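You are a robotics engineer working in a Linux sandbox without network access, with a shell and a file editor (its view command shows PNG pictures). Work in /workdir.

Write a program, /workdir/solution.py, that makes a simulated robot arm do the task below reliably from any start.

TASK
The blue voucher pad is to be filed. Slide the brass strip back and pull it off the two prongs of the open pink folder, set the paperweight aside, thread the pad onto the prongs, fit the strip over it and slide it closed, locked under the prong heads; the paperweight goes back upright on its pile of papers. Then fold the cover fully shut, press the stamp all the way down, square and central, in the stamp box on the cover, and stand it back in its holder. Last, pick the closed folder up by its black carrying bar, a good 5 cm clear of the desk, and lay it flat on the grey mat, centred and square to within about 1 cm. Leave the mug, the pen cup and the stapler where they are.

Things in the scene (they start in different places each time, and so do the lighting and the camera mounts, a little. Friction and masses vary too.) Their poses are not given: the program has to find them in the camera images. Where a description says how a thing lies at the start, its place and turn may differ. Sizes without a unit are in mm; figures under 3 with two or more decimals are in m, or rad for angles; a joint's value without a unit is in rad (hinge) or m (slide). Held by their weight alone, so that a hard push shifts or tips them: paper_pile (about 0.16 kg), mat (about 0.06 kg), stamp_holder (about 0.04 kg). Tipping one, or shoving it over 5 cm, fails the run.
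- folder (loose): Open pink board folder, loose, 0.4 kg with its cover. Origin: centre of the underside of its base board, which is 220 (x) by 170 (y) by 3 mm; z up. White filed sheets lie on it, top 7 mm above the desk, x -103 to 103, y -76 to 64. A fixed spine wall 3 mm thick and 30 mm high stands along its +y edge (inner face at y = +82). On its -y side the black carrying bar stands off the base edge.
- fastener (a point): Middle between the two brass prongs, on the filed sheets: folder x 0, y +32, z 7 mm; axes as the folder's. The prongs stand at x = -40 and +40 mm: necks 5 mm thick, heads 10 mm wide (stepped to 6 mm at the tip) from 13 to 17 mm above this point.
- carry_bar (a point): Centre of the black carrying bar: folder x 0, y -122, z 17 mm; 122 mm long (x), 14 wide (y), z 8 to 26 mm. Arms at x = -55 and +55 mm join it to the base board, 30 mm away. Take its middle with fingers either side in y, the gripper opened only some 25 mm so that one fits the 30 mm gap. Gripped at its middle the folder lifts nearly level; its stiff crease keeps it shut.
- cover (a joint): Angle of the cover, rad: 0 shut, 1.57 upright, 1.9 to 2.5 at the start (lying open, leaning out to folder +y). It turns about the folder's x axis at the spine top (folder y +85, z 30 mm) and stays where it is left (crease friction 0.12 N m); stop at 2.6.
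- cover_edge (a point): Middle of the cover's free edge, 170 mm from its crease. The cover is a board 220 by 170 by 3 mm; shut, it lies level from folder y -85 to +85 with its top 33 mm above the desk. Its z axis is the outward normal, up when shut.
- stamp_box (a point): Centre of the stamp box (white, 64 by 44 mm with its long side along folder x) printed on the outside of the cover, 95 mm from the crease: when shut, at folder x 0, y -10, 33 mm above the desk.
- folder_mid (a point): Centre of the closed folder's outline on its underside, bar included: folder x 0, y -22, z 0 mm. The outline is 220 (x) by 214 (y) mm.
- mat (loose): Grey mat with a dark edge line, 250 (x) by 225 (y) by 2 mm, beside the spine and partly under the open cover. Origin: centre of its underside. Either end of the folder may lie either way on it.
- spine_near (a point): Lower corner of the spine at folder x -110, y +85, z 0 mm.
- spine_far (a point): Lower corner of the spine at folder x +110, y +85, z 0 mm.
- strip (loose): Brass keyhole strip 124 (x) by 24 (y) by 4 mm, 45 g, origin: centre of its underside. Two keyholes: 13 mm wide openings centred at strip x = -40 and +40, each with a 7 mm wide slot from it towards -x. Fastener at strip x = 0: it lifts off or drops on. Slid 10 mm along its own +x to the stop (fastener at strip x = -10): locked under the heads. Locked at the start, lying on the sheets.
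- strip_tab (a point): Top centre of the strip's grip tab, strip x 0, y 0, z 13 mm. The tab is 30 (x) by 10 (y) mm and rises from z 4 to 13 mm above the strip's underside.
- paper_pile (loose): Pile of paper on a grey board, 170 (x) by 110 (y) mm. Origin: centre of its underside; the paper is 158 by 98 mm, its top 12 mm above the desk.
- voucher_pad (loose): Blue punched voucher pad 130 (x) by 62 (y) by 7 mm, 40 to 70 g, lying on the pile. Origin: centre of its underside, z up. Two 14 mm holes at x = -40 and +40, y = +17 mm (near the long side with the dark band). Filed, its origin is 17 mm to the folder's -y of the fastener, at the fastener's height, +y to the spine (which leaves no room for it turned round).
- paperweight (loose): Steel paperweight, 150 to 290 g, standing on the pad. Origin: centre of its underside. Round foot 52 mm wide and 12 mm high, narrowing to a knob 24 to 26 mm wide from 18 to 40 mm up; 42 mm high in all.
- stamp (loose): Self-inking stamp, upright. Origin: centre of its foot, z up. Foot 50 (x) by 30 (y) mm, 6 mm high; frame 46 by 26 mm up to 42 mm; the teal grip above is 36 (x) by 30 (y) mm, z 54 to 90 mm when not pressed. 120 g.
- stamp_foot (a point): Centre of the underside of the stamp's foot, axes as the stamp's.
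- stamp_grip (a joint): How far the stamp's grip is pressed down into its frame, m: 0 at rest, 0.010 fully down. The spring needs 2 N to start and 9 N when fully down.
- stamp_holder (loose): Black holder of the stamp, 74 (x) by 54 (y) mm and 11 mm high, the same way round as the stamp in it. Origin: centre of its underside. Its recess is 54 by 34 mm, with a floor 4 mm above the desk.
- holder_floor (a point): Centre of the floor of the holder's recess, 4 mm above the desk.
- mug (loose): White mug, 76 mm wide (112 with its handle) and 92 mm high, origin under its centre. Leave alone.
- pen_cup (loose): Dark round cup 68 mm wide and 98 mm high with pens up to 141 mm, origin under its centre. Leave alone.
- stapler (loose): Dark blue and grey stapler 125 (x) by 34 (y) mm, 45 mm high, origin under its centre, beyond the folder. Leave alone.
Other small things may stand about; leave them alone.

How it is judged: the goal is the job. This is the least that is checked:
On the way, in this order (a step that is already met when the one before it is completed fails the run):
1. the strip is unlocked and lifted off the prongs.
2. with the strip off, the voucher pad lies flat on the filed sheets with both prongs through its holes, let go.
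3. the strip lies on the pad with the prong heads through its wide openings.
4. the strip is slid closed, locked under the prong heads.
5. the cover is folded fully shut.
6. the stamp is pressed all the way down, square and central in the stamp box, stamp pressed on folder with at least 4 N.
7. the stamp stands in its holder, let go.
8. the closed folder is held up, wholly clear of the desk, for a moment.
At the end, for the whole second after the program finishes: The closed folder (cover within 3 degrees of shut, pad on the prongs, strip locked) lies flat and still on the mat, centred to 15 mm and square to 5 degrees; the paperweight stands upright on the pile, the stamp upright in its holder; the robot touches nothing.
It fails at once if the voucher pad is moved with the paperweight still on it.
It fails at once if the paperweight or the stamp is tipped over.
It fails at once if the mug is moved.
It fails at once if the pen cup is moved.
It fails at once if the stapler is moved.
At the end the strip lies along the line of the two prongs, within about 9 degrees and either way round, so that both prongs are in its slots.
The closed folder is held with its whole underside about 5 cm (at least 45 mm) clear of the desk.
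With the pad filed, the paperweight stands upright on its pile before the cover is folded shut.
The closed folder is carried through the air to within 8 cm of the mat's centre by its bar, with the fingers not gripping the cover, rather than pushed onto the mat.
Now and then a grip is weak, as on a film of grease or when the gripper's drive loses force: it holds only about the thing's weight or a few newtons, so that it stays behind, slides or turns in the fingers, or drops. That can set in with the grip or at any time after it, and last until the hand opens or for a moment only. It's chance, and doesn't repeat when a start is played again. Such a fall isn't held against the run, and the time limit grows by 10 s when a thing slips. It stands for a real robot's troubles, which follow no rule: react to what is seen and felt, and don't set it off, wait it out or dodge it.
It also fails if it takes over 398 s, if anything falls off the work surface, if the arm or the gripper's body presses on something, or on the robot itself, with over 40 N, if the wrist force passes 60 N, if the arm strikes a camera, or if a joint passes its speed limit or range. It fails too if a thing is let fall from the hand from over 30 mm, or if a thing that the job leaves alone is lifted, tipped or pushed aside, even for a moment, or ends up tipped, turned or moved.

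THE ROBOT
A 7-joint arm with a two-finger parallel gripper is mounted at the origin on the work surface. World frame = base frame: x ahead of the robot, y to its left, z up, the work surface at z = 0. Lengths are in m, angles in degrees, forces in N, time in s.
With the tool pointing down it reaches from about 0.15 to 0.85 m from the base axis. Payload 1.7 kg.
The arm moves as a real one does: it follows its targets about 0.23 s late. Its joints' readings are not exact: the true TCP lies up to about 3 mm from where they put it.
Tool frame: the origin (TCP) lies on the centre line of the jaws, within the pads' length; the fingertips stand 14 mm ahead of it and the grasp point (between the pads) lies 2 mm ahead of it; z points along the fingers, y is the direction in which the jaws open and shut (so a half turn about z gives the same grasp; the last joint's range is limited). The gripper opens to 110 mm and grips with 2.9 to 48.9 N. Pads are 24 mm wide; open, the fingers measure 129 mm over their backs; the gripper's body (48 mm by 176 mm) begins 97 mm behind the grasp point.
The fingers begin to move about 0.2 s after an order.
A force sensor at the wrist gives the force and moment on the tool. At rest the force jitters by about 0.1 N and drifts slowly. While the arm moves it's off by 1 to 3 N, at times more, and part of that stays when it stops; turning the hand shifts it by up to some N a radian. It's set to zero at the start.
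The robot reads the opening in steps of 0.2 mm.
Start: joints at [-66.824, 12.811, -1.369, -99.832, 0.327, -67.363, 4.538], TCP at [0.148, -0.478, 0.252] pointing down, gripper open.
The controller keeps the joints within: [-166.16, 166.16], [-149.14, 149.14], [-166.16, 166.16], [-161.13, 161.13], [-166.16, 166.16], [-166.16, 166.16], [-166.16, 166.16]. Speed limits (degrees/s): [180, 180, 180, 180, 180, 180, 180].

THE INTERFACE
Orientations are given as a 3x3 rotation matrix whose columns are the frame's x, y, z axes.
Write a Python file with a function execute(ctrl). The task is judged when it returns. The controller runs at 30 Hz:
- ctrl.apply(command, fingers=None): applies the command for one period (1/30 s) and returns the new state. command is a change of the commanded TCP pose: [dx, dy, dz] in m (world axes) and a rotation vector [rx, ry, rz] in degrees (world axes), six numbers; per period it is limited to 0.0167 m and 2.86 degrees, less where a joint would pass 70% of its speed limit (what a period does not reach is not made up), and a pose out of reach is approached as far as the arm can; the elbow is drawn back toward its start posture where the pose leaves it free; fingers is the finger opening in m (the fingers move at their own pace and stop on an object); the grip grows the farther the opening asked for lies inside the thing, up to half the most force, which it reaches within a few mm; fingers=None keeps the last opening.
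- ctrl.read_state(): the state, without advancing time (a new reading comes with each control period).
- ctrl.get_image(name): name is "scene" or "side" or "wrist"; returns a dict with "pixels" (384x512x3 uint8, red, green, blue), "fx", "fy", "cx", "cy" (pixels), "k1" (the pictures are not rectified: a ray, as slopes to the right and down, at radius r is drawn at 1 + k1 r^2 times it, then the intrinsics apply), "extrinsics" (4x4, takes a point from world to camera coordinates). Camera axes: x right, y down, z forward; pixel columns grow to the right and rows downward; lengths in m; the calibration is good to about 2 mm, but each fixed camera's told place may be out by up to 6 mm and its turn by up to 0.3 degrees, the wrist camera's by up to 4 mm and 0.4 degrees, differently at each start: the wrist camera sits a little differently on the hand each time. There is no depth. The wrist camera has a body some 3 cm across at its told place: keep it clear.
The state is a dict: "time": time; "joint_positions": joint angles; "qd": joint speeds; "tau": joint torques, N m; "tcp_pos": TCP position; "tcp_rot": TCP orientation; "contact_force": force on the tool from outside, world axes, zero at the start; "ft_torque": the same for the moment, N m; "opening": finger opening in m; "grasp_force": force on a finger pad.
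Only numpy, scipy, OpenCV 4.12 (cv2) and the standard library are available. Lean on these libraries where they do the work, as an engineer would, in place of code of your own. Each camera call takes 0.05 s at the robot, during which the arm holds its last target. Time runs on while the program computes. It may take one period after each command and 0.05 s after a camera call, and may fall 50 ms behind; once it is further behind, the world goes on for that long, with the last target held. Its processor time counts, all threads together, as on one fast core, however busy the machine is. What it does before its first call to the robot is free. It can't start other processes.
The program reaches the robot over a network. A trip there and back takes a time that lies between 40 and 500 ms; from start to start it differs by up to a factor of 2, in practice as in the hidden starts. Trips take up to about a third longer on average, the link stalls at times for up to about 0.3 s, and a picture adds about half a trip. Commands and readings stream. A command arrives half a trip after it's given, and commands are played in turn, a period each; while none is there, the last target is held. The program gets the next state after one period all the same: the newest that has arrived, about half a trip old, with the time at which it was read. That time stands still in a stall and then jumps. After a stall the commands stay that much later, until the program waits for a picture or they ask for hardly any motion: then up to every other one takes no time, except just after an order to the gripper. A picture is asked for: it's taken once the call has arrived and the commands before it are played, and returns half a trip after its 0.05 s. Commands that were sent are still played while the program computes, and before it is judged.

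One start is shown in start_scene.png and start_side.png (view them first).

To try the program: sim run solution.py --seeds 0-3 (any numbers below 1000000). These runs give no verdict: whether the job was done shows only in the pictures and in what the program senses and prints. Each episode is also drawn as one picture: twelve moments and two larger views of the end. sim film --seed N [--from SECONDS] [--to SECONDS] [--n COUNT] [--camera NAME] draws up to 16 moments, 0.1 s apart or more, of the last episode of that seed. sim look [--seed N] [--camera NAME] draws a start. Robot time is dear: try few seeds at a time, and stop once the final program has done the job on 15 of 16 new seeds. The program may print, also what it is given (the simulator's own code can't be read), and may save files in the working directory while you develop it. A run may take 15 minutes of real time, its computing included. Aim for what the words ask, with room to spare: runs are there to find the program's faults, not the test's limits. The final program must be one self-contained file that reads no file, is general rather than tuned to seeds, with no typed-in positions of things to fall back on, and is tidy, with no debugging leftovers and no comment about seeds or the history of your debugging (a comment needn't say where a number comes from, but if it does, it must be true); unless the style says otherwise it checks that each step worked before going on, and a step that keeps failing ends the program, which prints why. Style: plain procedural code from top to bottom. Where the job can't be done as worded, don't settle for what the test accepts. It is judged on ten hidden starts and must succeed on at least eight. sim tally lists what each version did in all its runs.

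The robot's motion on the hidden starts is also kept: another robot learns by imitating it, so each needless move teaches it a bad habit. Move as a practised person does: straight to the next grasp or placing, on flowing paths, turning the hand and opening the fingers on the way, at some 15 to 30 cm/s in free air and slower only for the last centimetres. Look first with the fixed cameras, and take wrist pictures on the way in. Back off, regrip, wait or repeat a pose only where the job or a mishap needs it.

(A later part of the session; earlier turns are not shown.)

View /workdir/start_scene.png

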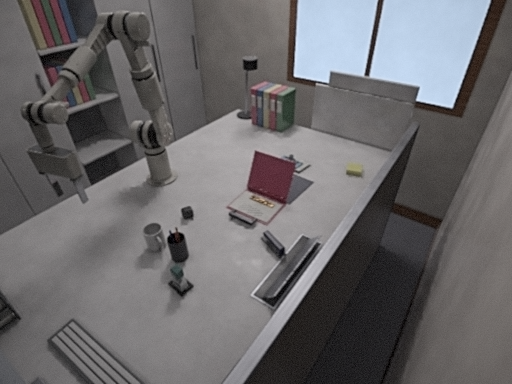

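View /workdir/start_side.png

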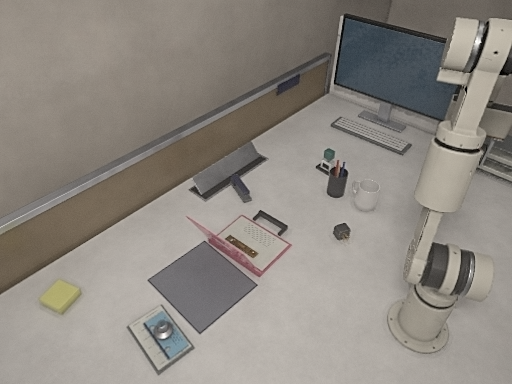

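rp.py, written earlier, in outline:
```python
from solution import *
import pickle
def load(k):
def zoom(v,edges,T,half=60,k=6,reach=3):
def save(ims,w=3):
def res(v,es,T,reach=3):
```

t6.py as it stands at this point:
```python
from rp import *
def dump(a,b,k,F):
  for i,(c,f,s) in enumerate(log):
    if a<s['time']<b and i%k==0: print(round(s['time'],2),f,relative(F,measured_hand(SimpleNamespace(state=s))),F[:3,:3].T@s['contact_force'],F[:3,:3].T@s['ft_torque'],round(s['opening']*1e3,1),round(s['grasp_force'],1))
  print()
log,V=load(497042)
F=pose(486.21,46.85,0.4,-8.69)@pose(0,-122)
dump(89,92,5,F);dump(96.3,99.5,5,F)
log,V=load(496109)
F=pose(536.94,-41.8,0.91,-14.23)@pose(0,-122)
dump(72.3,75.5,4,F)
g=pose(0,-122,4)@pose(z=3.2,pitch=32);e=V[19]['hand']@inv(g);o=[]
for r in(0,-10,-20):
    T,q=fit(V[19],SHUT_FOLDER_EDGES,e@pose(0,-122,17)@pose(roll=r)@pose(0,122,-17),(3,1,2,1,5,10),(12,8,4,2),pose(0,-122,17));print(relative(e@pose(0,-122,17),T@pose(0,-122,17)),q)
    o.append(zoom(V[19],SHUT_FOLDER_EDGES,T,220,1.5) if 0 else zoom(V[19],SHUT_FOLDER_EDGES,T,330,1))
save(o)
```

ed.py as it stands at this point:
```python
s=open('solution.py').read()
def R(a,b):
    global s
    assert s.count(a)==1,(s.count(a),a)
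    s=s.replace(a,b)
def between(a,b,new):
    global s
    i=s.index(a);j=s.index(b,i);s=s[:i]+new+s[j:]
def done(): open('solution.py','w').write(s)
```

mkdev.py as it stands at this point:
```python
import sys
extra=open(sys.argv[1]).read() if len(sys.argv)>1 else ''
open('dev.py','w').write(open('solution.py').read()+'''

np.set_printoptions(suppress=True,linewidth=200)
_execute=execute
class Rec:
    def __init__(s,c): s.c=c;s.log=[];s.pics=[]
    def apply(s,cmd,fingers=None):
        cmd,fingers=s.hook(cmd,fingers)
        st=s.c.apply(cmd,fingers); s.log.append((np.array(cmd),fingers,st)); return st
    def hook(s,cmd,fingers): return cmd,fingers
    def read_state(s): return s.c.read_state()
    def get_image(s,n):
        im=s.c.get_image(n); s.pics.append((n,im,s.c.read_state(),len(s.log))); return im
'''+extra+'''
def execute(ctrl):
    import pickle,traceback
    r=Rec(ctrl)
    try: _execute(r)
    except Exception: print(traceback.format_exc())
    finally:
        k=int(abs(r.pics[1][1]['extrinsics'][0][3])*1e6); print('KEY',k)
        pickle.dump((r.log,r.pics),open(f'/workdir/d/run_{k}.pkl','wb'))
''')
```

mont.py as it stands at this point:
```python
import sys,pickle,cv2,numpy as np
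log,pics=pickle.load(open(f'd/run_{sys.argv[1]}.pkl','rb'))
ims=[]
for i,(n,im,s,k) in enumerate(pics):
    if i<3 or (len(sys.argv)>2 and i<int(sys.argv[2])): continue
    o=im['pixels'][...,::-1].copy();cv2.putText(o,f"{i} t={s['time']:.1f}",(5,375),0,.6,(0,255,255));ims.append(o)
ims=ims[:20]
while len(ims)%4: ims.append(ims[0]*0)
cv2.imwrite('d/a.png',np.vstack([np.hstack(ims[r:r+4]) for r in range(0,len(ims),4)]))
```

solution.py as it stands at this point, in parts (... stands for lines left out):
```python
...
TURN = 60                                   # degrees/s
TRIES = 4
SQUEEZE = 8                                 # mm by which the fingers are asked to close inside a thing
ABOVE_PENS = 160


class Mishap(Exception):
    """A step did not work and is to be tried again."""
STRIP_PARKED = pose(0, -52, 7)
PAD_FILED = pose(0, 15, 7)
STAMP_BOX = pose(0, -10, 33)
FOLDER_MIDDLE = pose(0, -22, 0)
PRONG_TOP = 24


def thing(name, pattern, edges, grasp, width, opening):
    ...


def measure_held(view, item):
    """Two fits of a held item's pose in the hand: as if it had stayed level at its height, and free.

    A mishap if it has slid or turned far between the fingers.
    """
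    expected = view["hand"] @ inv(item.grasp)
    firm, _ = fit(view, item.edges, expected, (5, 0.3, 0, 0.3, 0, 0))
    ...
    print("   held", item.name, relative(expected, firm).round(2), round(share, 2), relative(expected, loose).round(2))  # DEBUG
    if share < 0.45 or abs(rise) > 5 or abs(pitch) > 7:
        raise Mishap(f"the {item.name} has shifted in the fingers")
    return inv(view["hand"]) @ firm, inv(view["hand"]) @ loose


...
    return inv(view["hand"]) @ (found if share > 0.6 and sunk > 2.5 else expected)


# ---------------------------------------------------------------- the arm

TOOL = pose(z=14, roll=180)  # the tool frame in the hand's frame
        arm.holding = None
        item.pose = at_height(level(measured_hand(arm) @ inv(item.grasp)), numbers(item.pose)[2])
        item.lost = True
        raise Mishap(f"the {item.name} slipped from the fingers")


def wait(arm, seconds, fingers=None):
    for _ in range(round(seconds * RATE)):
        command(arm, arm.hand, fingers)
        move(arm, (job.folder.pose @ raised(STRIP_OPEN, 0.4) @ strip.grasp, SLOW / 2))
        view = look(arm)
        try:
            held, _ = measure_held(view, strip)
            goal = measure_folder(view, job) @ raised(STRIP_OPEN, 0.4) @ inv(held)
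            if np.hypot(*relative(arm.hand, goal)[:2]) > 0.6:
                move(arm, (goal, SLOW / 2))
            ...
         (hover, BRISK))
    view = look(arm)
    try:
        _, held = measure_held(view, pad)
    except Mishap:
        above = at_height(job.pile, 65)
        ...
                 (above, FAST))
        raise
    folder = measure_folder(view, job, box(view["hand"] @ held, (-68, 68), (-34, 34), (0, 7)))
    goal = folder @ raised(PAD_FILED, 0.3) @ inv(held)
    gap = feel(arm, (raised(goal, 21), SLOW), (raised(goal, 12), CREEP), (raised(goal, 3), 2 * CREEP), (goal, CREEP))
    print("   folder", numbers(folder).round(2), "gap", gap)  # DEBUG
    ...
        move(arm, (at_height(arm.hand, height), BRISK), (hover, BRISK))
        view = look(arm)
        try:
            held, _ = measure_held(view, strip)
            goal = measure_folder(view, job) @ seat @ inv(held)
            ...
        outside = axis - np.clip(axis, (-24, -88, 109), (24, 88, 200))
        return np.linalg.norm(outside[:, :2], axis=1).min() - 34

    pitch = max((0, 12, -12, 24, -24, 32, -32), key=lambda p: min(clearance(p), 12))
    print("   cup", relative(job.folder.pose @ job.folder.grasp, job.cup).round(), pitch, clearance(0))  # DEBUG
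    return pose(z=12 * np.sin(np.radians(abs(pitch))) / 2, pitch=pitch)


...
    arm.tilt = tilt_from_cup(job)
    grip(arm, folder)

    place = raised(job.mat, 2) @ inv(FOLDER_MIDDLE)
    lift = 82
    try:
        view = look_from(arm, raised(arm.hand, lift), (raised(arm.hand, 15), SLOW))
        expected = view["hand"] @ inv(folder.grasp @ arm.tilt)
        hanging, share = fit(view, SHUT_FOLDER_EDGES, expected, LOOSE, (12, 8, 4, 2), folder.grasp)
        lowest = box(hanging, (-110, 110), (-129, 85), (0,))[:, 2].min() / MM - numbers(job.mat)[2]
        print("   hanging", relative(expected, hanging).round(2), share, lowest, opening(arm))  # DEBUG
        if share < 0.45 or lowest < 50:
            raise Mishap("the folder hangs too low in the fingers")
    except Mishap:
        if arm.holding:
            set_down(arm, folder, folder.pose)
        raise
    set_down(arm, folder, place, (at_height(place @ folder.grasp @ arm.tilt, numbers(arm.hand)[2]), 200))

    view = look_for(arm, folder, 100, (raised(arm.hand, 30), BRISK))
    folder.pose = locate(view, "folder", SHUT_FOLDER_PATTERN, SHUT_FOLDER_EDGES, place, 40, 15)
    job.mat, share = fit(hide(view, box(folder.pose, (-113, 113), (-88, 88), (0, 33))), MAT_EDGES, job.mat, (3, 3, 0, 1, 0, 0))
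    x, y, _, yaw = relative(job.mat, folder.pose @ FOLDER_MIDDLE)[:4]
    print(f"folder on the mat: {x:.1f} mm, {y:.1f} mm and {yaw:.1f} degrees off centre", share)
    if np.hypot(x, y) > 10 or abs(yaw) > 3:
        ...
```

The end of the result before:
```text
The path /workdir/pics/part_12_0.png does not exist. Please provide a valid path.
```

```bash
cd /workdir; cat >> rp.py <<'E'
def dump(log,a,b,k,F):
  for i,(c,f,s) in enumerate(log):
    if a<s['time']<b and i%k==0: print(round(s['time'],2),f,relative(F,measured_hand(SimpleNamespace(state=s))),F[:3,:3].T@s['contact_force'],round(s['opening']*1e3,1),round(s['grasp_force'],1))
  print()
E
cat > t6.py <<'E'
from rp import *
log,V=load(496109)
F=pose(539.09,-38.18,0.49,-14.41)
dump(log,23.8,29,2,F)
E
python3 t6.py
```

```text
23.85 None [-232.16  186.84   62.34    9.04    0.03   -0.08] [ 0.76 -0.46 -0.5 ] 61.8 24.4
23.92 None [-228.58  169.27   62.7     8.06    0.04   -0.08] [ 0.46 -0.09  0.5 ] 61.8 24.4
23.98 None [-224.94  151.74   63.04    7.09    0.04   -0.08] [-0.12 -0.34  0.13] 61.8 24.4
24.05 None [-221.39  134.11   63.37    6.11    0.04   -0.07] [ 1.07  0.12 -0.4 ] 61.8 24.4
24.12 None [-217.86  116.55   63.68    5.13    0.05   -0.07] [-0.15 -0.8   0.02] 61.8 24.4
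24.18 None [-214.24   99.02   63.98    4.16    0.05   -0.06] [ 0.64 -0.86 -0.06] 61.8 24.4
24.25 None [-210.49   81.74   64.24    3.19    0.06   -0.06] [ 0.16 -0.72 -0.87] 61.8 24.4
24.32 None [-206.     65.55   64.37    2.28    0.08   -0.05] [-0.38 -1.77  0.15] 61.8 24.4
24.37 None [-201.61   54.76   64.38    1.67    0.08   -0.04] [ 0.48 -0.9  -0.22] 61.8 24.4
24.46 None [-190.11   39.36   63.73    0.79    0.04    0.01] [-0.11 -0.72 -0.19] 61.8 24.4
24.52 None [-179.7    32.8    63.04    0.43    0.02    0.01] [-0.1  -0.67 -0.13] 61.8 24.4
24.57 None [-167.14   27.65   62.14    0.11   -0.02   -0.02] [-0.05 -1.    0.12] 61.8 24.4
24.65 None [-149.42   23.35   60.54   -0.09   -0.05   -0.05] [ 0.85 -0.85  0.53] 61.8 24.4
24.72 None [-132.77   20.86   58.84   -0.16   -0.05   -0.06] [ 0.31 -1.17  0.37] 61.8 24.4
24.78 None [-115.6    18.89   57.02   -0.2    -0.06   -0.08] [-0.06  0.4   0.01] 61.8 24.4
24.86 None [-96.37  17.06  54.84  -0.23  -0.06  -0.09] [-0.4   0.27 -0.  ] 61.8 24.4
24.92 None [-82.08  15.97  52.99  -0.27  -0.06  -0.08] [ 0.28 -0.01 -0.68] 61.8 24.4
24.98 None [-68.8   15.2   51.02  -0.32  -0.06  -0.04] [ 0.47 -0.62 -0.82] 61.8 24.4
25.05 None [-53.48  14.21  48.31  -0.33  -0.05  -0.04] [ 0.53 -0.68 -0.45] 61.8 24.4
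25.12 None [-41.46  13.56  45.77  -0.33  -0.04  -0.04] [ 0.57 -0.56 -0.42] 61.8 24.4
25.52 None [-3.22 14.2  35.48 -0.08 -0.   -0.01] [ 0.36 -0.79 -0.18] 61.8 24.4
25.6 None [-1.82 14.46 35.1  -0.03 -0.   -0.01] [ 0.67 -0.48 -0.11] 61.8 24.4
25.67 None [-1.12 14.69 34.97 -0.   -0.01 -0.01] [ 0.03 -0.17 -0.1 ] 61.8 24.4
25.71 None [-0.88 14.71 34.85 -0.   -0.01 -0.01] [ 0.25 -0.31 -0.2 ] 61.8 24.4
25.8 None [-0.47 14.85 34.72  0.01 -0.01 -0.01] [ 0.25 -0.42 -0.02] 61.8 24.4
25.84 None [-0.43 14.87 34.69  0.01 -0.01 -0.01] [ 0.33 -0.36 -0.31] 61.8 24.4
25.93 None [ 0.78 15.25 34.3   0.02 -0.25  0.01] [ 0.49 -0.24  0.05] 61.8 24.4
26.0 None [ 0.89 15.31 33.13  0.01 -0.46  0.  ] [ 0.54 -0.29 -0.27] 61.8 24.5
26.07 None [ 0.4  15.08 31.52 -0.   -0.66 -0.01] [ 0.23 -0.36 -0.38] 61.8 24.4
26.12 None [ 0.04 14.86 30.29 -0.01 -0.82 -0.03] [ 0.87 -0.76 -0.62] 61.8 24.4
26.18 None [-0.29 14.84 28.91 -0.   -1.   -0.04] [ 0.57 -0.43 -0.08] 61.8 24.4
26.26 None [-0.27 15.27 27.84  0.03 -1.18 -0.03] [ 0.59 -0.62 -0.23] 61.8 24.4
26.33 None [-0.05 15.61 27.1   0.05 -1.32 -0.01] [ 0.36 -0.59  0.02] 61.8 24.4
26.4 None [ 0.18 15.77 26.48  0.06 -1.42  0.01] [ 0.18 -0.65 -0.33] 61.8 24.4
26.47 None [ 0.27 15.7  25.63  0.05 -1.46  0.02] [ 0.64 -0.8  -0.12] 61.8 24.4
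26.52 None [ 0.3  15.67 24.74  0.04 -1.47  0.01] [ 0.59 -0.66 -0.31] 61.8 24.4
26.59 None [ 0.17 15.57 23.56  0.04 -1.45  0.01] [ 0.54 -0.7   0.08] 61.8 24.5
26.66 None [ 0.13 15.5  22.45  0.03 -1.45  0.  ] [ 0.55 -0.55  0.1 ] 61.8 24.4
26.71 None [ 0.09 15.49 21.51  0.03 -1.45  0.  ] [ 0.52 -0.62 -0.23] 61.8 24.4
26.79 None [ 0.08 15.47 19.85  0.03 -1.44 -0.  ] [ 0.67 -0.77 -0.19] 61.8 24.4
26.85 None [ 0.06 15.47 18.54  0.04 -1.44 -0.  ] [ 0.64 -0.55 -0.05] 61.8 24.5
26.93 None [ 0.01 15.44 16.51  0.03 -1.43 -0.01] [ 0.54 -0.74 -0.11] 61.8 24.4
27.0 None [-0.03 15.43 14.88  0.03 -1.42 -0.01] [ 0.66 -0.43 -0.32] 61.8 24.5
27.06 None [-0.1  15.42 13.48  0.04 -1.42 -0.01] [ 0.71 -0.28 -0.07] 61.8 24.4
27.13 None [-0.1  15.38 11.89  0.03 -1.42 -0.01] [ 0.62 -0.3  -0.1 ] 61.8 24.4
27.19 None [-0.1  15.4  10.84  0.03 -1.41 -0.01] [ 0.3  -0.41 -0.16] 61.8 24.4
27.27 None [-0.09 15.41  9.85  0.04 -1.42 -0.01] [ 0.79 -0.57 -0.22] 61.8 24.4
27.33 None [-0.06 15.41  9.22  0.03 -1.42 -0.01] [ 0.55 -0.64 -0.51] 61.8 24.4
27.4 None [-0.06 15.42  8.85  0.03 -1.42 -0.01] [ 0.62 -0.48  0.63] 61.8 24.4
27.47 None [-0.04 15.42  8.67  0.03 -1.42 -0.01] [ 0.41 -0.44  1.1 ] 61.8 24.4
27.52 0.076 [-0.04 15.4   8.53  0.03 -1.42 -0.01] [ 0.29 -0.35  1.83] 61.8 24.4
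27.6 0.076 [-0.01 15.37  8.41  0.03 -1.42 -0.01] [ 0.39 -0.52  2.08] 61.8 24.5
27.66 0.076 [-0.01 15.43  8.28  0.03 -1.42 -0.01] [ 0.38 -0.35  2.36] 61.8 24.4
27.72 0.076 [ 0.04 15.35  8.2   0.03 -1.42 -0.02] [ 0.31 -0.42  2.69] 61.8 24.4
27.79 None [ 0.03 15.39  8.04  0.04 -1.41 -0.02] [ 0.41 -0.32  3.17] 61.8 24.4
27.86 None [ 0.02 15.43  7.92  0.04 -1.4  -0.02] [ 0.63 -0.28  3.49] 61.8 24.4
27.93 None [ 0.06 15.51  7.74  0.03 -1.41 -0.01] [0.49 0.64 1.54] 63.6 0.8
27.95 None [ 0.09 15.62  7.77  0.03 -1.42  0.  ] [0.42 1.08 2.32] 65.2 1.0
28.07 None [ 0.13 16.13  7.83  0.08 -1.44  0.02] [0.53 0.3  1.14] 74.9 0.5
28.13 0.022 [-0.01 15.56  7.9   0.06 -1.43 -0.01] [ 0.72 -0.59 -0.04] 75.7 0.0
28.19 0.022 [-0.14 15.16  8.42  0.03 -1.42 -0.03] [ 0.55 -0.7  -0.09] 75.9 0.0
28.26 0.022 [-0.77 14.82 10.06  0.01 -1.34 -0.05] [ 0.8  -0.48  0.23] 76.0 0.0
28.33 0.022 [-1.63 14.42 13.97  0.02 -1.24 -0.07] [ 0.83 -0.73 -0.07] 76.0 0.0
28.39 0.022 [-1.63 13.6  18.9   0.03 -1.21 -0.05] [ 0.56 -0.12 -0.09] 76.0 0.0
28.45 0.022 [-1.   11.42 25.06  0.08 -1.23 -0.02] [0.6  0.21 0.72] 76.0 0.0
28.53 0.022 [-0.13  4.17 34.44  0.14 -1.17  0.01] [0.04 0.05 0.21] 74.2 0.0
```

```bash
cd /workdir; python3 - <<'E'
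from ed import *
R('''    """Two fits of a held item's pose in the hand: as if it had stayed level at its height, and free.

    A mishap if it has slid or turned far between the fingers.
    """''','''    """A held item's pose in the hand; a mishap if it has slid or turned far between the fingers."""''')
R('''    return inv(view["hand"]) @ firm, inv(view["hand"]) @ loose''','''    return inv(view["hand"]) @ (loose if rise < -1.3 or abs(pitch) > 3.5 else firm)''')
s_=None
import ed
ed.s=ed.s.replace("held, _ = measure_held","held = measure_held").replace("_, held = measure_held","held = measure_held")
R("goal = measure_folder(view, job) @ raised(STRIP_OPEN, 0.4) @ inv(held)","goal = measure_folder(view, job) @ raised(STRIP_OPEN, 0.4) @ pose(*-numbers(held)[:2]) @ strip.grasp")
R("raised(PAD_FILED, 0.3)","raised(PAD_FILED, 0.9)")
R("(0, 12, -12, 24, -24, 32, -32)","(0, 12, -12, 24, -24)")
R("z=12 * np.sin(np.radians(abs(pitch))) / 2","z=abs(pitch) / 10")
between("    place = raised(job.mat, 2)","    view = look_for(arm, folder, 100",'''    place = raised(job.mat, 2) @ inv(FOLDER_MIDDLE)
    try:
        # The grip has little to spare against the folder's leverage, so the lift gathers speed gently.
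        lift = [(raised(arm.hand, z), speed) for z, speed in ((4, SLOW / 2), (14, SLOW), (34, 2 * SLOW), (80, BRISK))]
        move(arm, *lift)
        held = measure_held_folder(look(arm), folder, arm.tilt)
        above = at_height(arm.hand @ held, CARRY_HEIGHT)
        goal = place @ inv(held)
        feel(arm, (level(above) @ inv(held), BRISK), (at_height(place, CARRY_HEIGHT) @ inv(held), 200),
             (raised(goal, 20), BRISK / 1.5), (raised(goal, 4), SLOW), (goal, CREEP), limit=11)
    except Mishap:
        if arm.holding:
            arm.holding = None
            folder.pose = at_height(level(arm.hand @ inv(folder.grasp @ arm.tilt)), numbers(place)[2])
            feel(arm, (folder.pose @ folder.grasp @ arm.tilt, SLOW), limit=11)
            release(arm, folder)
        raise
    release(arm, folder)

''')
R('''# ---------------------------------------------------------------- the arm''','''def measure_held_folder(view, folder, tilt):
    """The folder's pose in the hand: it sags about its bar, by more or less."""
    expected = view["hand"] @ inv(folder.grasp @ tilt)
    fits = [fit(view, SHUT_FOLDER_EDGES, expected @ BAR @ pose(roll=-sag) @ inv(BAR), (3, 1, 2, 1, 3, 5),
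                (12, 8, 4, 2), BAR) for sag in (0, 5, 10)]
    found, share = max(fits, key=lambda f: f[1])
    print("   hanging", relative(expected @ BAR, found @ BAR).round(2), round(share, 2))  # DEBUG
    if share < 0.55 or np.abs(relative(expected, found)[4:]).max() > 11:
        raise Mishap("the folder hangs askew in the fingers")
    return inv(view["hand"]) @ found


# ---------------------------------------------------------------- the arm''')
R("FOLDER_MIDDLE = pose(0, -22, 0)\n","FOLDER_MIDDLE = pose(0, -22, 0)\nBAR = pose(0, -122, 17)\n")
R("ABOVE_PENS = 160\n","ABOVE_PENS = 160\nCARRY_HEIGHT = 76\n")
R('''        raise Mishap(f"the {item.name} slipped from the fingers")
''','''        raise Mishap(f"the {item.name} slipped from the fingers")
    if item and opening(arm) > item.width + 3:
        raise Mishap(f"the {item.name} is twisting out of the fingers")
''')
done()
E
python3 mkdev.py; time sim run dev.py --seeds 11-13
```

```text
seed 11: ran (84.35 s, 1.01 s of it while the program computed)
  peaks (forces smoothed over 0.04 s; joint_speed as a share of its limit): {'wrist_N': 12.94, 'joint_speed': 0.38}
  printed:
       survey [[546.0, -155.0, -35.0], [539.0, 460.0, 12.0], [537.0, 451.0, 5.0], [470.0, 247.0, 2.0], [590.0, -405.0, 0.0], [365.0, -325.0, 0.0]] 148 0.64 0.32 0.87
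      0.0 s  survey: done
       folder [ 548.83 -152.59   -0.24  -33.83    0.      0.  ] strip [ 9.5  32.01  7.05  0.01  0.    0.  ]
       grip strip 9.8 24.5
       held strip [-0.18 -0.26 -0.   -0.23  0.    0.  ] 0.71 [-0.51 -0.4  -1.35 -0.42  1.28  0.  ]
     10.8 s  take off strip: done
       pile [535.1  450.36  -1.07   5.42   0.     0.  ] weight [-11.8   2.1   7.   -0.    0.    0. ] spot [-60. 110.   0.   0.   0.   0.]
       grip paperweight 24.6 24.1
     19.9 s  set weight aside: done
     21.3 s  file pad: the pad is not to be seen where expected
       pad [534.21 457.96  10.93  12.13   0.     0.  ] [534.36 457.47  11.65  12.03  -0.41  -8.24]
       grip pad 61.8 26.7
       held pad [-0.35 -0.23  0.   -0.11  0.    0.  ] 0.73 [-0.48 -0.26  0.05 -0.12  0.19  0.  ]
       folder [ 549.16 -153.06    0.4   -33.84    0.      0.  ] gap 0.0
       filed [ 1.14  0.55 -1.16 -0.51 -1.66  2.35]
     31.5 s  file pad: done
       folder [ 546.53 -154.2     3.45  -33.76    0.      0.  ] strip [  0.56 -51.48   4.52  -0.05   0.     0.  ]
       grip strip 9.6 24.5
       held strip [ 0.55 -0.12  0.    0.3   0.    0.  ] 0.82 [ 0.04 -0.29 -3.96  0.11  1.23 -0.  ]
       gap 0.0
       locked [ 9.26  0.79 -0.54 -0.06  0.    0.  ]
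     38.9 s  lock strip: done
       weight [0.2 1.6 0.  6.9 0.  0. ]
       grip paperweight 24.6 24.1
       weight [-0.4 -0.7 12.   0.   0.   0. ]
     48.6 s  put weight back: done
       shut [-0.71 -1.9   0.   -0.17  0.    0.  ] 0.17008707487855246
     56.0 s  shut cover: done
       holder [ 588.06 -405.22    1.53   12.16    0.      0.  ] [ 0.84 -0.07  4.   -2.82  0.    0.  ] 0.8518518518518519 0.825263 [  2.  -0.  -2. -12.   0.   0.]
       grip stamp 29.9 24.4
       held stamp -7.26 1.0
       press 10.88142579179513 13.327306221144823
     65.5 s  press stamp: done
       held stamp 1.14 0.6666666666666666
       gap 0.0
       stamp [ 0.21  0.3   0.   -0.06  0.    0.  ]
     71.4 s  return stamp: done
       folder [ 546.72 -154.46   -0.89  -33.95    0.      0.  ]
       cup [ -56. -121.   -3.   34.    0.    0.] 12 11.59092905608847
       grip folder 13.9 24.4
       hanging [ 0.14 -0.62  2.38 -0.41 -0.82 -5.8 ] 0.85
    folder on the mat: 2.7 mm, 1.4 mm and -0.2 degrees off centre 0.8780487804878049
     82.8 s  carry folder: done
    KEY 476660
seed 12: ran (92.33 s, 1.32 s of it while the program computed)
  peaks (forces smoothed over 0.04 s; joint_speed as a share of its limit): {'wrist_N': 13.69, 'joint_speed': 0.28}
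  printed:
       survey [[546.0, -40.0, -16.0], [367.0, 341.0, 0.0], [356.0, 347.0, -1.0], [583.0, 207.0, -3.0], [535.0, -440.0, 0.0], [475.0, -255.0, 0.0]] 146 0.63 0.46 0.78
      0.0 s  survey: done
       folder [539.2  -38.55   0.66 -14.43   0.     0.  ] strip [ 9.45 31.33  6.98  0.2   0.    0.  ]
       grip strip 9.8 24.4
       held strip [ 0.63 -0.57  0.    0.02  0.    0.  ] 0.78 [ 0.64 -0.57  0.99  0.12  0.34  0.  ]
     11.5 s  take off strip: done
       pile [357.45 341.03  -0.74  -0.5    0.     0.  ] weight [17.7  4.8  7.   0.   0.   0. ] spot [   0. -110.    0.    0.    0.    0.]
       grip paperweight 24.6 24.1
     19.4 s  set weight aside: done
       pad [366.65 333.89  11.26   1.86   0.     0.  ] [366.76 333.74  12.05   1.81  -0.63  -2.14]
       grip pad 61.8 24.6
     23.2 s  file pad: the pad slipped from the fingers
       pad [365.86 331.93  11.87   1.73  -0.35  -0.22] [365.88 331.94  12.     1.73  -0.45  -0.21]
       grip pad 61.8 24.4
       held pad [ 0.51 -0.52  0.   -0.    0.   -0.  ] 0.83 [ 0.33 -0.52  0.18 -0.04  1.3  -0.  ]
       folder [539.06 -38.19   0.49 -14.41   0.     0.  ] gap 0.0
       filed [-0.54 -0.29  0.61 -0.25 -0.36 -1.83]
     34.3 s  file pad: done
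       folder [538.62 -38.51   0.32 -14.4    0.     0.  ] strip [  0.52 -52.2    7.36  -0.29   0.     0.  ]
       grip strip 9.8 24.5
       held strip [ 0.2  -0.21  0.   -0.09  0.    0.  ] 0.99 [ 0.05 -0.32 -0.48 -0.1   0.88  0.  ]
       gap 0.0
       locked [ 9.54 -0.09 -0.13  0.02  0.    0.  ]
     41.6 s  lock strip: done
       weight [-0.2 -0.4  0.   2.3  0.   0. ]
       grip paperweight 24.6 24.1
     47.3 s  put weight back: the paperweight slipped from the fingers
       weight [-0.2 -0.4  0.   2.3  0.   0. ]
       grip paperweight 24.6 24.1
       weight [-0.2  0.4 12.   0.   0.   0. ]
     56.0 s  put weight back: done
       shut [-0.82 -0.48  0.   -0.01  0.    0.  ] -0.0027770470693299536
     62.6 s  shut cover: done
       holder [ 530.99 -444.04    0.59   15.45    0.      0.  ] [-0.81 -0.36  4.   -2.54  0.    0.  ] 0.925 0.8392317 [  5.   3.  -1. -15.   0.   0.]
       grip stamp 29.9 24.4
       held stamp -1.05 1.0
       press 10.431886677770702 12.849481724715787
     72.5 s  press stamp: done
       held stamp -0.94 1.0
       gap 0.0
       stamp [-0.66  0.13  0.   -0.79  0.    0.  ]
     79.6 s  return stamp: done
       folder [537.71 -38.99   1.01 -14.45   0.     0.  ]
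       cup [  -7. -103.   -5.   14.    0.    0.] 24 -19.176990749797838
       grip folder 13.9 24.4
       hanging [-0.4  -0.69  0.09 -0.65 -0.43 -2.21] 0.84
    folder on the mat: 2.0 mm, 3.9 mm and 0.3 degrees off centre 0.975609756097561
     90.8 s  carry folder: done
    KEY 496109
seed 13: ran (84.68 s, 0.97 s of it while the program computed)
  peaks (forces smoothed over 0.04 s; joint_speed as a share of its limit): {'wrist_N': 32.02, 'joint_speed': 0.24}
  printed:
       survey [[562.0, 93.0, 23.0], [438.0, 532.0, 17.0], [429.0, 528.0, 12.0], [521.0, 335.0, -1.0], [520.0, -265.0, 0.0], [475.0, -400.0, 0.0]] 116 0.58 0.48 0.88
      0.0 s  survey: done
       folder [563.99  91.9    0.6   24.25   0.     0.  ] strip [ 9.3  32.13  7.    0.01  0.    0.  ]
       grip strip 9.8 24.4
       held strip [ 0.23  0.14 -0.   -0.    0.    0.  ] 0.82 [ 0.22  0.05 -0.53  0.03 -0.17  0.  ]
     12.3 s  take off strip: done
       pile [436.14 525.79  -1.13  12.79   0.     0.  ] weight [-13.9  -1.3   7.   -0.    0.    0. ] spot [135. -50.   0.   0.   0.   0.]
       grip paperweight 24.7 24.0
     20.9 s  set weight aside: done
       pad [444.29 530.01  10.87  16.71   0.     0.  ] [444.45 530.06  11.65  16.74  -0.12   0.2 ]
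       grip pad 61.8 26.1
       held pad [-0.46 -0.49  0.   -0.11  0.    0.  ] 0.88 [-0.62 -0.55  1.21 -0.04  1.32  0.  ]
       folder [563.53  92.09   0.67  24.32   0.     0.  ] gap 0.0
       filed [-0.11  0.22 -0.83 -0.21 -0.96 -0.93]
     32.4 s  file pad: done
       folder [563.18  91.43   0.17  24.34   0.     0.  ] strip [  1.46 -51.35   7.83   0.33   0.     0.  ]
       grip strip 9.8 24.4
       held strip [-0.61  0.03  0.   -0.11  0.    0.  ] 0.92 [-0.62 -0.03 -1.29 -0.16 -0.58  0.  ]
       gap 0.0
       locked [ 9.62 -0.12 -0.09  0.12  0.    0.  ]
     40.0 s  lock strip: done
       weight [1.2 0.4 0.  4.  0.  0. ]
       grip paperweight 24.7 24.0
       weight [-0.5 -0.5 12.   0.   0.   0. ]
     49.2 s  put weight back: done
       shut [-0.87 -1.73  0.    0.03  0.    0.  ] -0.23745730310030738
     55.1 s  shut cover: done
       holder [ 527.23 -269.76    0.81  -18.68    0.      0.  ] [-0.47  0.25  4.    0.8   0.    0.  ] 0.6666666666666666 0.71994704 [-8.  2. -1. 19.  0.  0.]
       grip stamp 29.9 24.4
       held stamp -0.56 0.9583333333333334
       press 10.547589517882704 12.829750534234478
     64.9 s  press stamp: done
       held stamp -0.74 1.0
       gap 0.0
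       stamp [-0.32  0.1   0.    0.68  0.    0.  ]
     71.7 s  return stamp: done
       folder [562.86  89.44  -0.14  24.25   0.     0.  ]
       cup [-281. -288.   -4.  -24.    0.    0.] 0 291.86689686914565
       grip folder 13.9 24.4
       hanging [ 0.74 -0.25  0.77  0.08 -0.02 -1.14] 0.87
    folder on the mat: 1.8 mm, 0.4 mm and -0.3 degrees off centre 0.9629629629629629
     83.1 s  carry folder: done
    KEY 482985
seed 11 drawn, picture: /workdir/pics/film_25_11.png
seed 12 drawn, picture: /workdir/pics/film_25_12.png
seed 13 drawn, picture: /workdir/pics/film_25_13.png
3 run

real	1m20.525s
user	0m0.014s
sys	0m0.010s
```

View /workdir/pics/film_25_11.png

```bash
cd /workdir; sim tally | tail -2; python3 mont.py 476660 3; cat > t6.py <<'E'
from rp import *
log,V=load(482985)
f=np.array([np.linalg.norm(s['contact_force']) for c,_,s in log]);t=np.array([s['time'] for c,_,s in log])
print(t[f>16]);k=t[f.argmax()];dump(log,k-1.2,k+.7,2,np.eye(4))
log,V=load(496109)
dump(log,21.5,23.3,3,np.eye(4));dump(log,45.5,47.4,3,np.eye(4))
E
python3 t6.py
```

View /workdir/d/a.png

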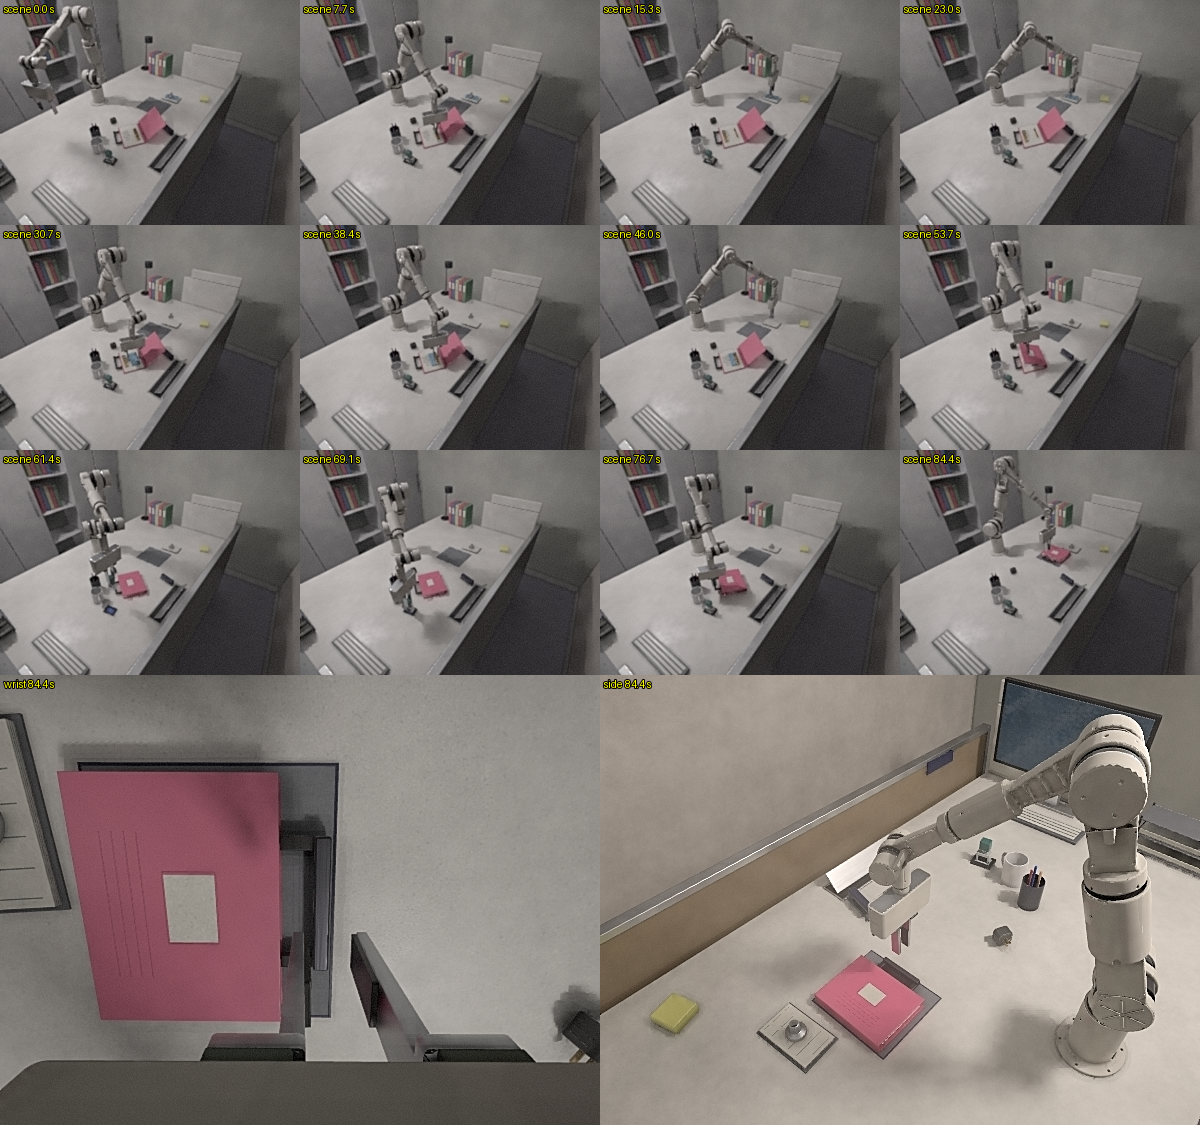

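```text
version 7, dev.py: 3 runs, on seeds 11-13; peak wrist force 32 N, highest fall 1 mm, largest shift of a thing to be left alone 15 mm
The program as it stands hasn't run.
[20.18 20.27 20.31 20.34 20.37 20.4  20.44 20.48 20.5  20.53 20.55 20.58 20.62 20.68]
19.4 None [515.25 514.59  54.67  16.7    0.    -0.01] [ 1.77 -1.56 -2.65] 24.4 24.5
19.47 None [525.16 513.32  54.62  16.7    0.01  -0.02] [ 1.26 -2.31 -2.77] 24.4 24.4
19.52 None [533.81 512.29  54.63  16.7    0.01  -0.02] [ 1.25 -2.55 -2.73] 24.4 24.4
19.6 None [544.92 510.91  54.62  16.69  -0.    -0.02] [ 2.05 -2.23 -2.75] 24.4 24.5
19.67 None [554.37 509.74  54.32  16.68  -0.02  -0.01] [ 2.2  -2.44 -2.51] 24.4 24.5
19.74 None [563.67 508.51  53.24  16.65  -0.04  -0.01] [ 1.71 -2.1  -2.14] 24.4 24.5
19.77 None [567.12 507.95  52.4   16.64  -0.05  -0.01] [ 2.47 -2.35 -2.25] 24.4 24.4
19.87 None [573.37 507.13  48.76  16.65  -0.04  -0.01] [ 2.26 -2.13 -2.48] 24.4 24.4
19.94 None [575.48 506.42  44.61  16.69   0.07  -0.06] [ 2.13 -2.   -2.33] 24.4 24.5
19.99 None [576.3  506.47  41.54  16.72   0.09  -0.05] [ 2.49 -1.88 -2.41] 24.4 24.5
20.07 None [577.17 506.87  36.57  16.77   0.07  -0.03] [ 1.5  -2.09 -2.73] 24.4 24.4
20.12 None [577.54 507.19  34.42  16.78   0.04  -0.01] [ 1.37 -2.5  -2.88] 24.4 24.5
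20.18 None [578.13 507.64  32.37  16.8   -0.01   0.01] [-2.43 -3.94 18.36] 24.4 24.5
20.27 None [579.33 508.39  32.37  16.84  -0.22   0.07] [-2.26 -4.77 19.18] 24.4 24.5
20.34 None [580.14 509.    32.32  16.85  -0.36   0.12] [-2.75 -5.38 23.98] 24.4 24.5
20.4 None [580.68 509.39  32.25  16.85  -0.46   0.15] [-3.29 -6.21 27.05] 24.4 24.5
20.48 None [581.31 509.73  32.24  16.84  -0.56   0.2 ] [-3.91 -6.01 30.  ] 24.4 24.5
20.53 None [581.66 509.92  32.23  16.84  -0.62   0.22] [-4.11 -6.18 31.26] 24.4 24.5
20.58 None [581.85 510.03  32.24  16.83  -0.65   0.24] [-4.06 -5.86 30.76] 24.4 24.5
20.68 0.062 [581.94 510.11  32.36  16.85  -0.66   0.24] [-0.31 -3.37 16.99] 24.4 24.5
20.73 0.062 [581.89 510.1   32.41  16.86  -0.65   0.24] [ 2.5  -1.36 10.65] 24.4 24.5
20.81 0.062 [581.46 509.64  32.48  16.88  -0.55   0.18] [ 3.3  -0.85  6.06] 24.4 24.4
20.88 0.062 [581.   509.05  32.48  16.88  -0.45   0.12] [ 3.02 -0.87  5.57] 24.4 24.5
20.94 0.076 [580.7  508.87  32.49  16.88  -0.39   0.1 ] [ 3.35 -1.16  4.46] 24.4 24.5
20.99 0.076 [580.4  508.66  32.52  16.88  -0.33   0.08] [ 3.13 -1.34  3.87] 24.4 24.5
21.05 0.076 [580.01 508.37  32.5   16.86  -0.25   0.06] [ 2.96 -1.7   3.65] 24.4 24.4
21.12 0.076 [578.95 508.05  32.17  16.83  -0.08   0.06] [ 1.68 -2.25 -0.13] 29.9 0.0
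21.19 0.076 [578.45 507.85  31.92  16.83  -0.01   0.05] [ 1.82 -2.34  0.05] 39.2 0.0

21.53 None [366.5  333.92  33.98   1.9    0.03  -0.06] [ 0.67 -0.81 -0.3 ] 76.0 0.0
21.63 None [366.22 333.89  25.48   1.91   0.06  -0.07] [ 0.23 -1.24  0.49] 76.0 0.0
21.72 None [366.08 334.08  20.53   1.92   0.06  -0.05] [ 0.4  -0.99  0.31] 76.0 0.0
21.82 None [366.26 334.12  16.59   1.91   0.03  -0.02] [ 0.68 -0.94  0.41] 76.0 0.0
21.93 0.054 [366.48 334.06  14.69   1.89   0.    -0.  ] [ 0.93 -0.4   0.27] 76.0 0.0
22.04 0.054 [366.65 334.02  13.7    1.87  -0.02   0.01] [ 0.66 -0.78  0.21] 76.0 0.0
22.13 0.054 [366.65 334.    13.35   1.87  -0.02   0.01] [ 0.85 -0.57  0.24] 76.0 0.0
22.24 0.054 [366.65 333.91  13.1    1.87  -0.02   0.01] [ 0.66 -0.56  0.32] 76.0 0.0
22.33 0.054 [366.63 333.91  13.     1.87  -0.02   0.01] [ 0.63 -0.39  0.78] 74.9 0.2
22.43 0.054 [366.62 333.98  12.98   1.87  -0.03   0.02] [0.7  0.83 1.14] 62.4 0.8
22.53 0.054 [366.62 333.96  12.97   1.88  -0.03   0.02] [1.07 0.31 2.38] 61.8 24.5
22.62 None [366.59 333.98  12.98   1.88  -0.04   0.02] [0.97 0.67 3.12] 61.8 24.6
22.73 None [366.61 333.83  12.95   1.87  -0.04   0.02] [ 0.72 -0.17  4.12] 61.9 5.6
22.83 None [366.58 333.74  12.93   1.87  -0.03   0.01] [ 0.45 -0.5   5.05] 61.9 5.1
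22.94 None [366.66 333.72  12.97   1.86  -0.03   0.01] [ 0.97 -0.2   2.93] 61.9 4.3
23.02 None [366.16 333.22  13.09   1.85   0.06  -0.08] [ 1.11 -0.6   0.11] 61.9 4.2
23.13 None [365.33 332.45  17.27   1.86   0.21  -0.22] [ 0.27 -0.65 -0.72] 61.8 4.9
23.24 0.076 [366.   332.88  27.96   1.85   0.12  -0.14] [0.69 0.09 0.17] 55.1 0.0

45.52 None [356.   230.4   25.9    1.81   0.05  -0.04] [ 0.8  -0.95  0.16] 61.9 0.0
45.61 None [356.12 230.51  23.29   1.82   0.02  -0.02] [ 0.47 -0.73 -0.03] 61.9 0.0
45.72 0.017 [356.26 230.62  21.73   1.82  -0.01  -0.  ] [ 0.53 -0.89  0.42] 61.9 0.0
45.83 0.017 [356.17 230.52  20.94   1.82  -0.01  -0.  ] [ 0.7  -0.87  0.1 ] 61.9 0.0
45.92 0.017 [355.99 230.35  20.6    1.81  -0.    -0.01] [ 0.53 -0.91  0.26] 61.9 0.0
46.02 0.017 [355.7  230.14  20.31   1.82   0.02  -0.03] [ 0.6  -0.64  0.22] 61.9 0.0
46.12 0.017 [355.58 229.99  20.16   1.81   0.04  -0.05] [ 0.7  -0.77  0.38] 57.6 0.0
46.23 0.017 [355.84 230.24  20.2    1.82   0.02  -0.03] [ 0.86 -0.85  0.15] 42.0 0.0
46.32 0.017 [356.04 230.37  20.26   1.81   0.    -0.02] [ 0.73 -0.84  0.31] 27.4 0.0
46.42 0.017 [356.09 230.45  20.25   1.81  -0.    -0.01] [ 0.16 -0.96  0.98] 24.6 24.1
46.52 None [356.15 230.49  20.28   1.81  -0.01  -0.01] [ 0.09 -1.13  1.47] 24.6 24.5
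46.61 None [356.15 230.54  20.26   1.82  -0.01  -0.  ] [ 0.03 -1.13  0.96] 24.6 24.5
46.72 None [356.22 230.52  20.27   1.81  -0.01  -0.  ] [-0.02 -1.02  0.62] 24.6 24.5
46.83 None [356.33 230.6   20.34   1.81  -0.03   0.01] [ 0.28 -1.11  0.52] 24.6 24.5
46.92 None [356.33 230.61  20.74   1.82  -0.    -0.01] [ 0.9  -0.49 -0.3 ] 24.6 24.5
47.0 None [355.97 230.45  22.06   1.82   0.07  -0.06] [ 0.31 -0.54 -1.62] 24.4 24.5
47.09 None [355.63 230.14  25.78   1.81   0.11  -0.09] [ 0.59 -0.73 -2.45] 24.4 24.5
47.23 None [356.01 230.35  34.35   1.81   0.04  -0.05] [ 0.18 -0.61 -2.18] 24.2 24.4
47.33 None [356.66 230.83  41.7    1.8   -0.04  -0.01] [ 0.34 -0.67 -0.41] 19.6 0.0
```

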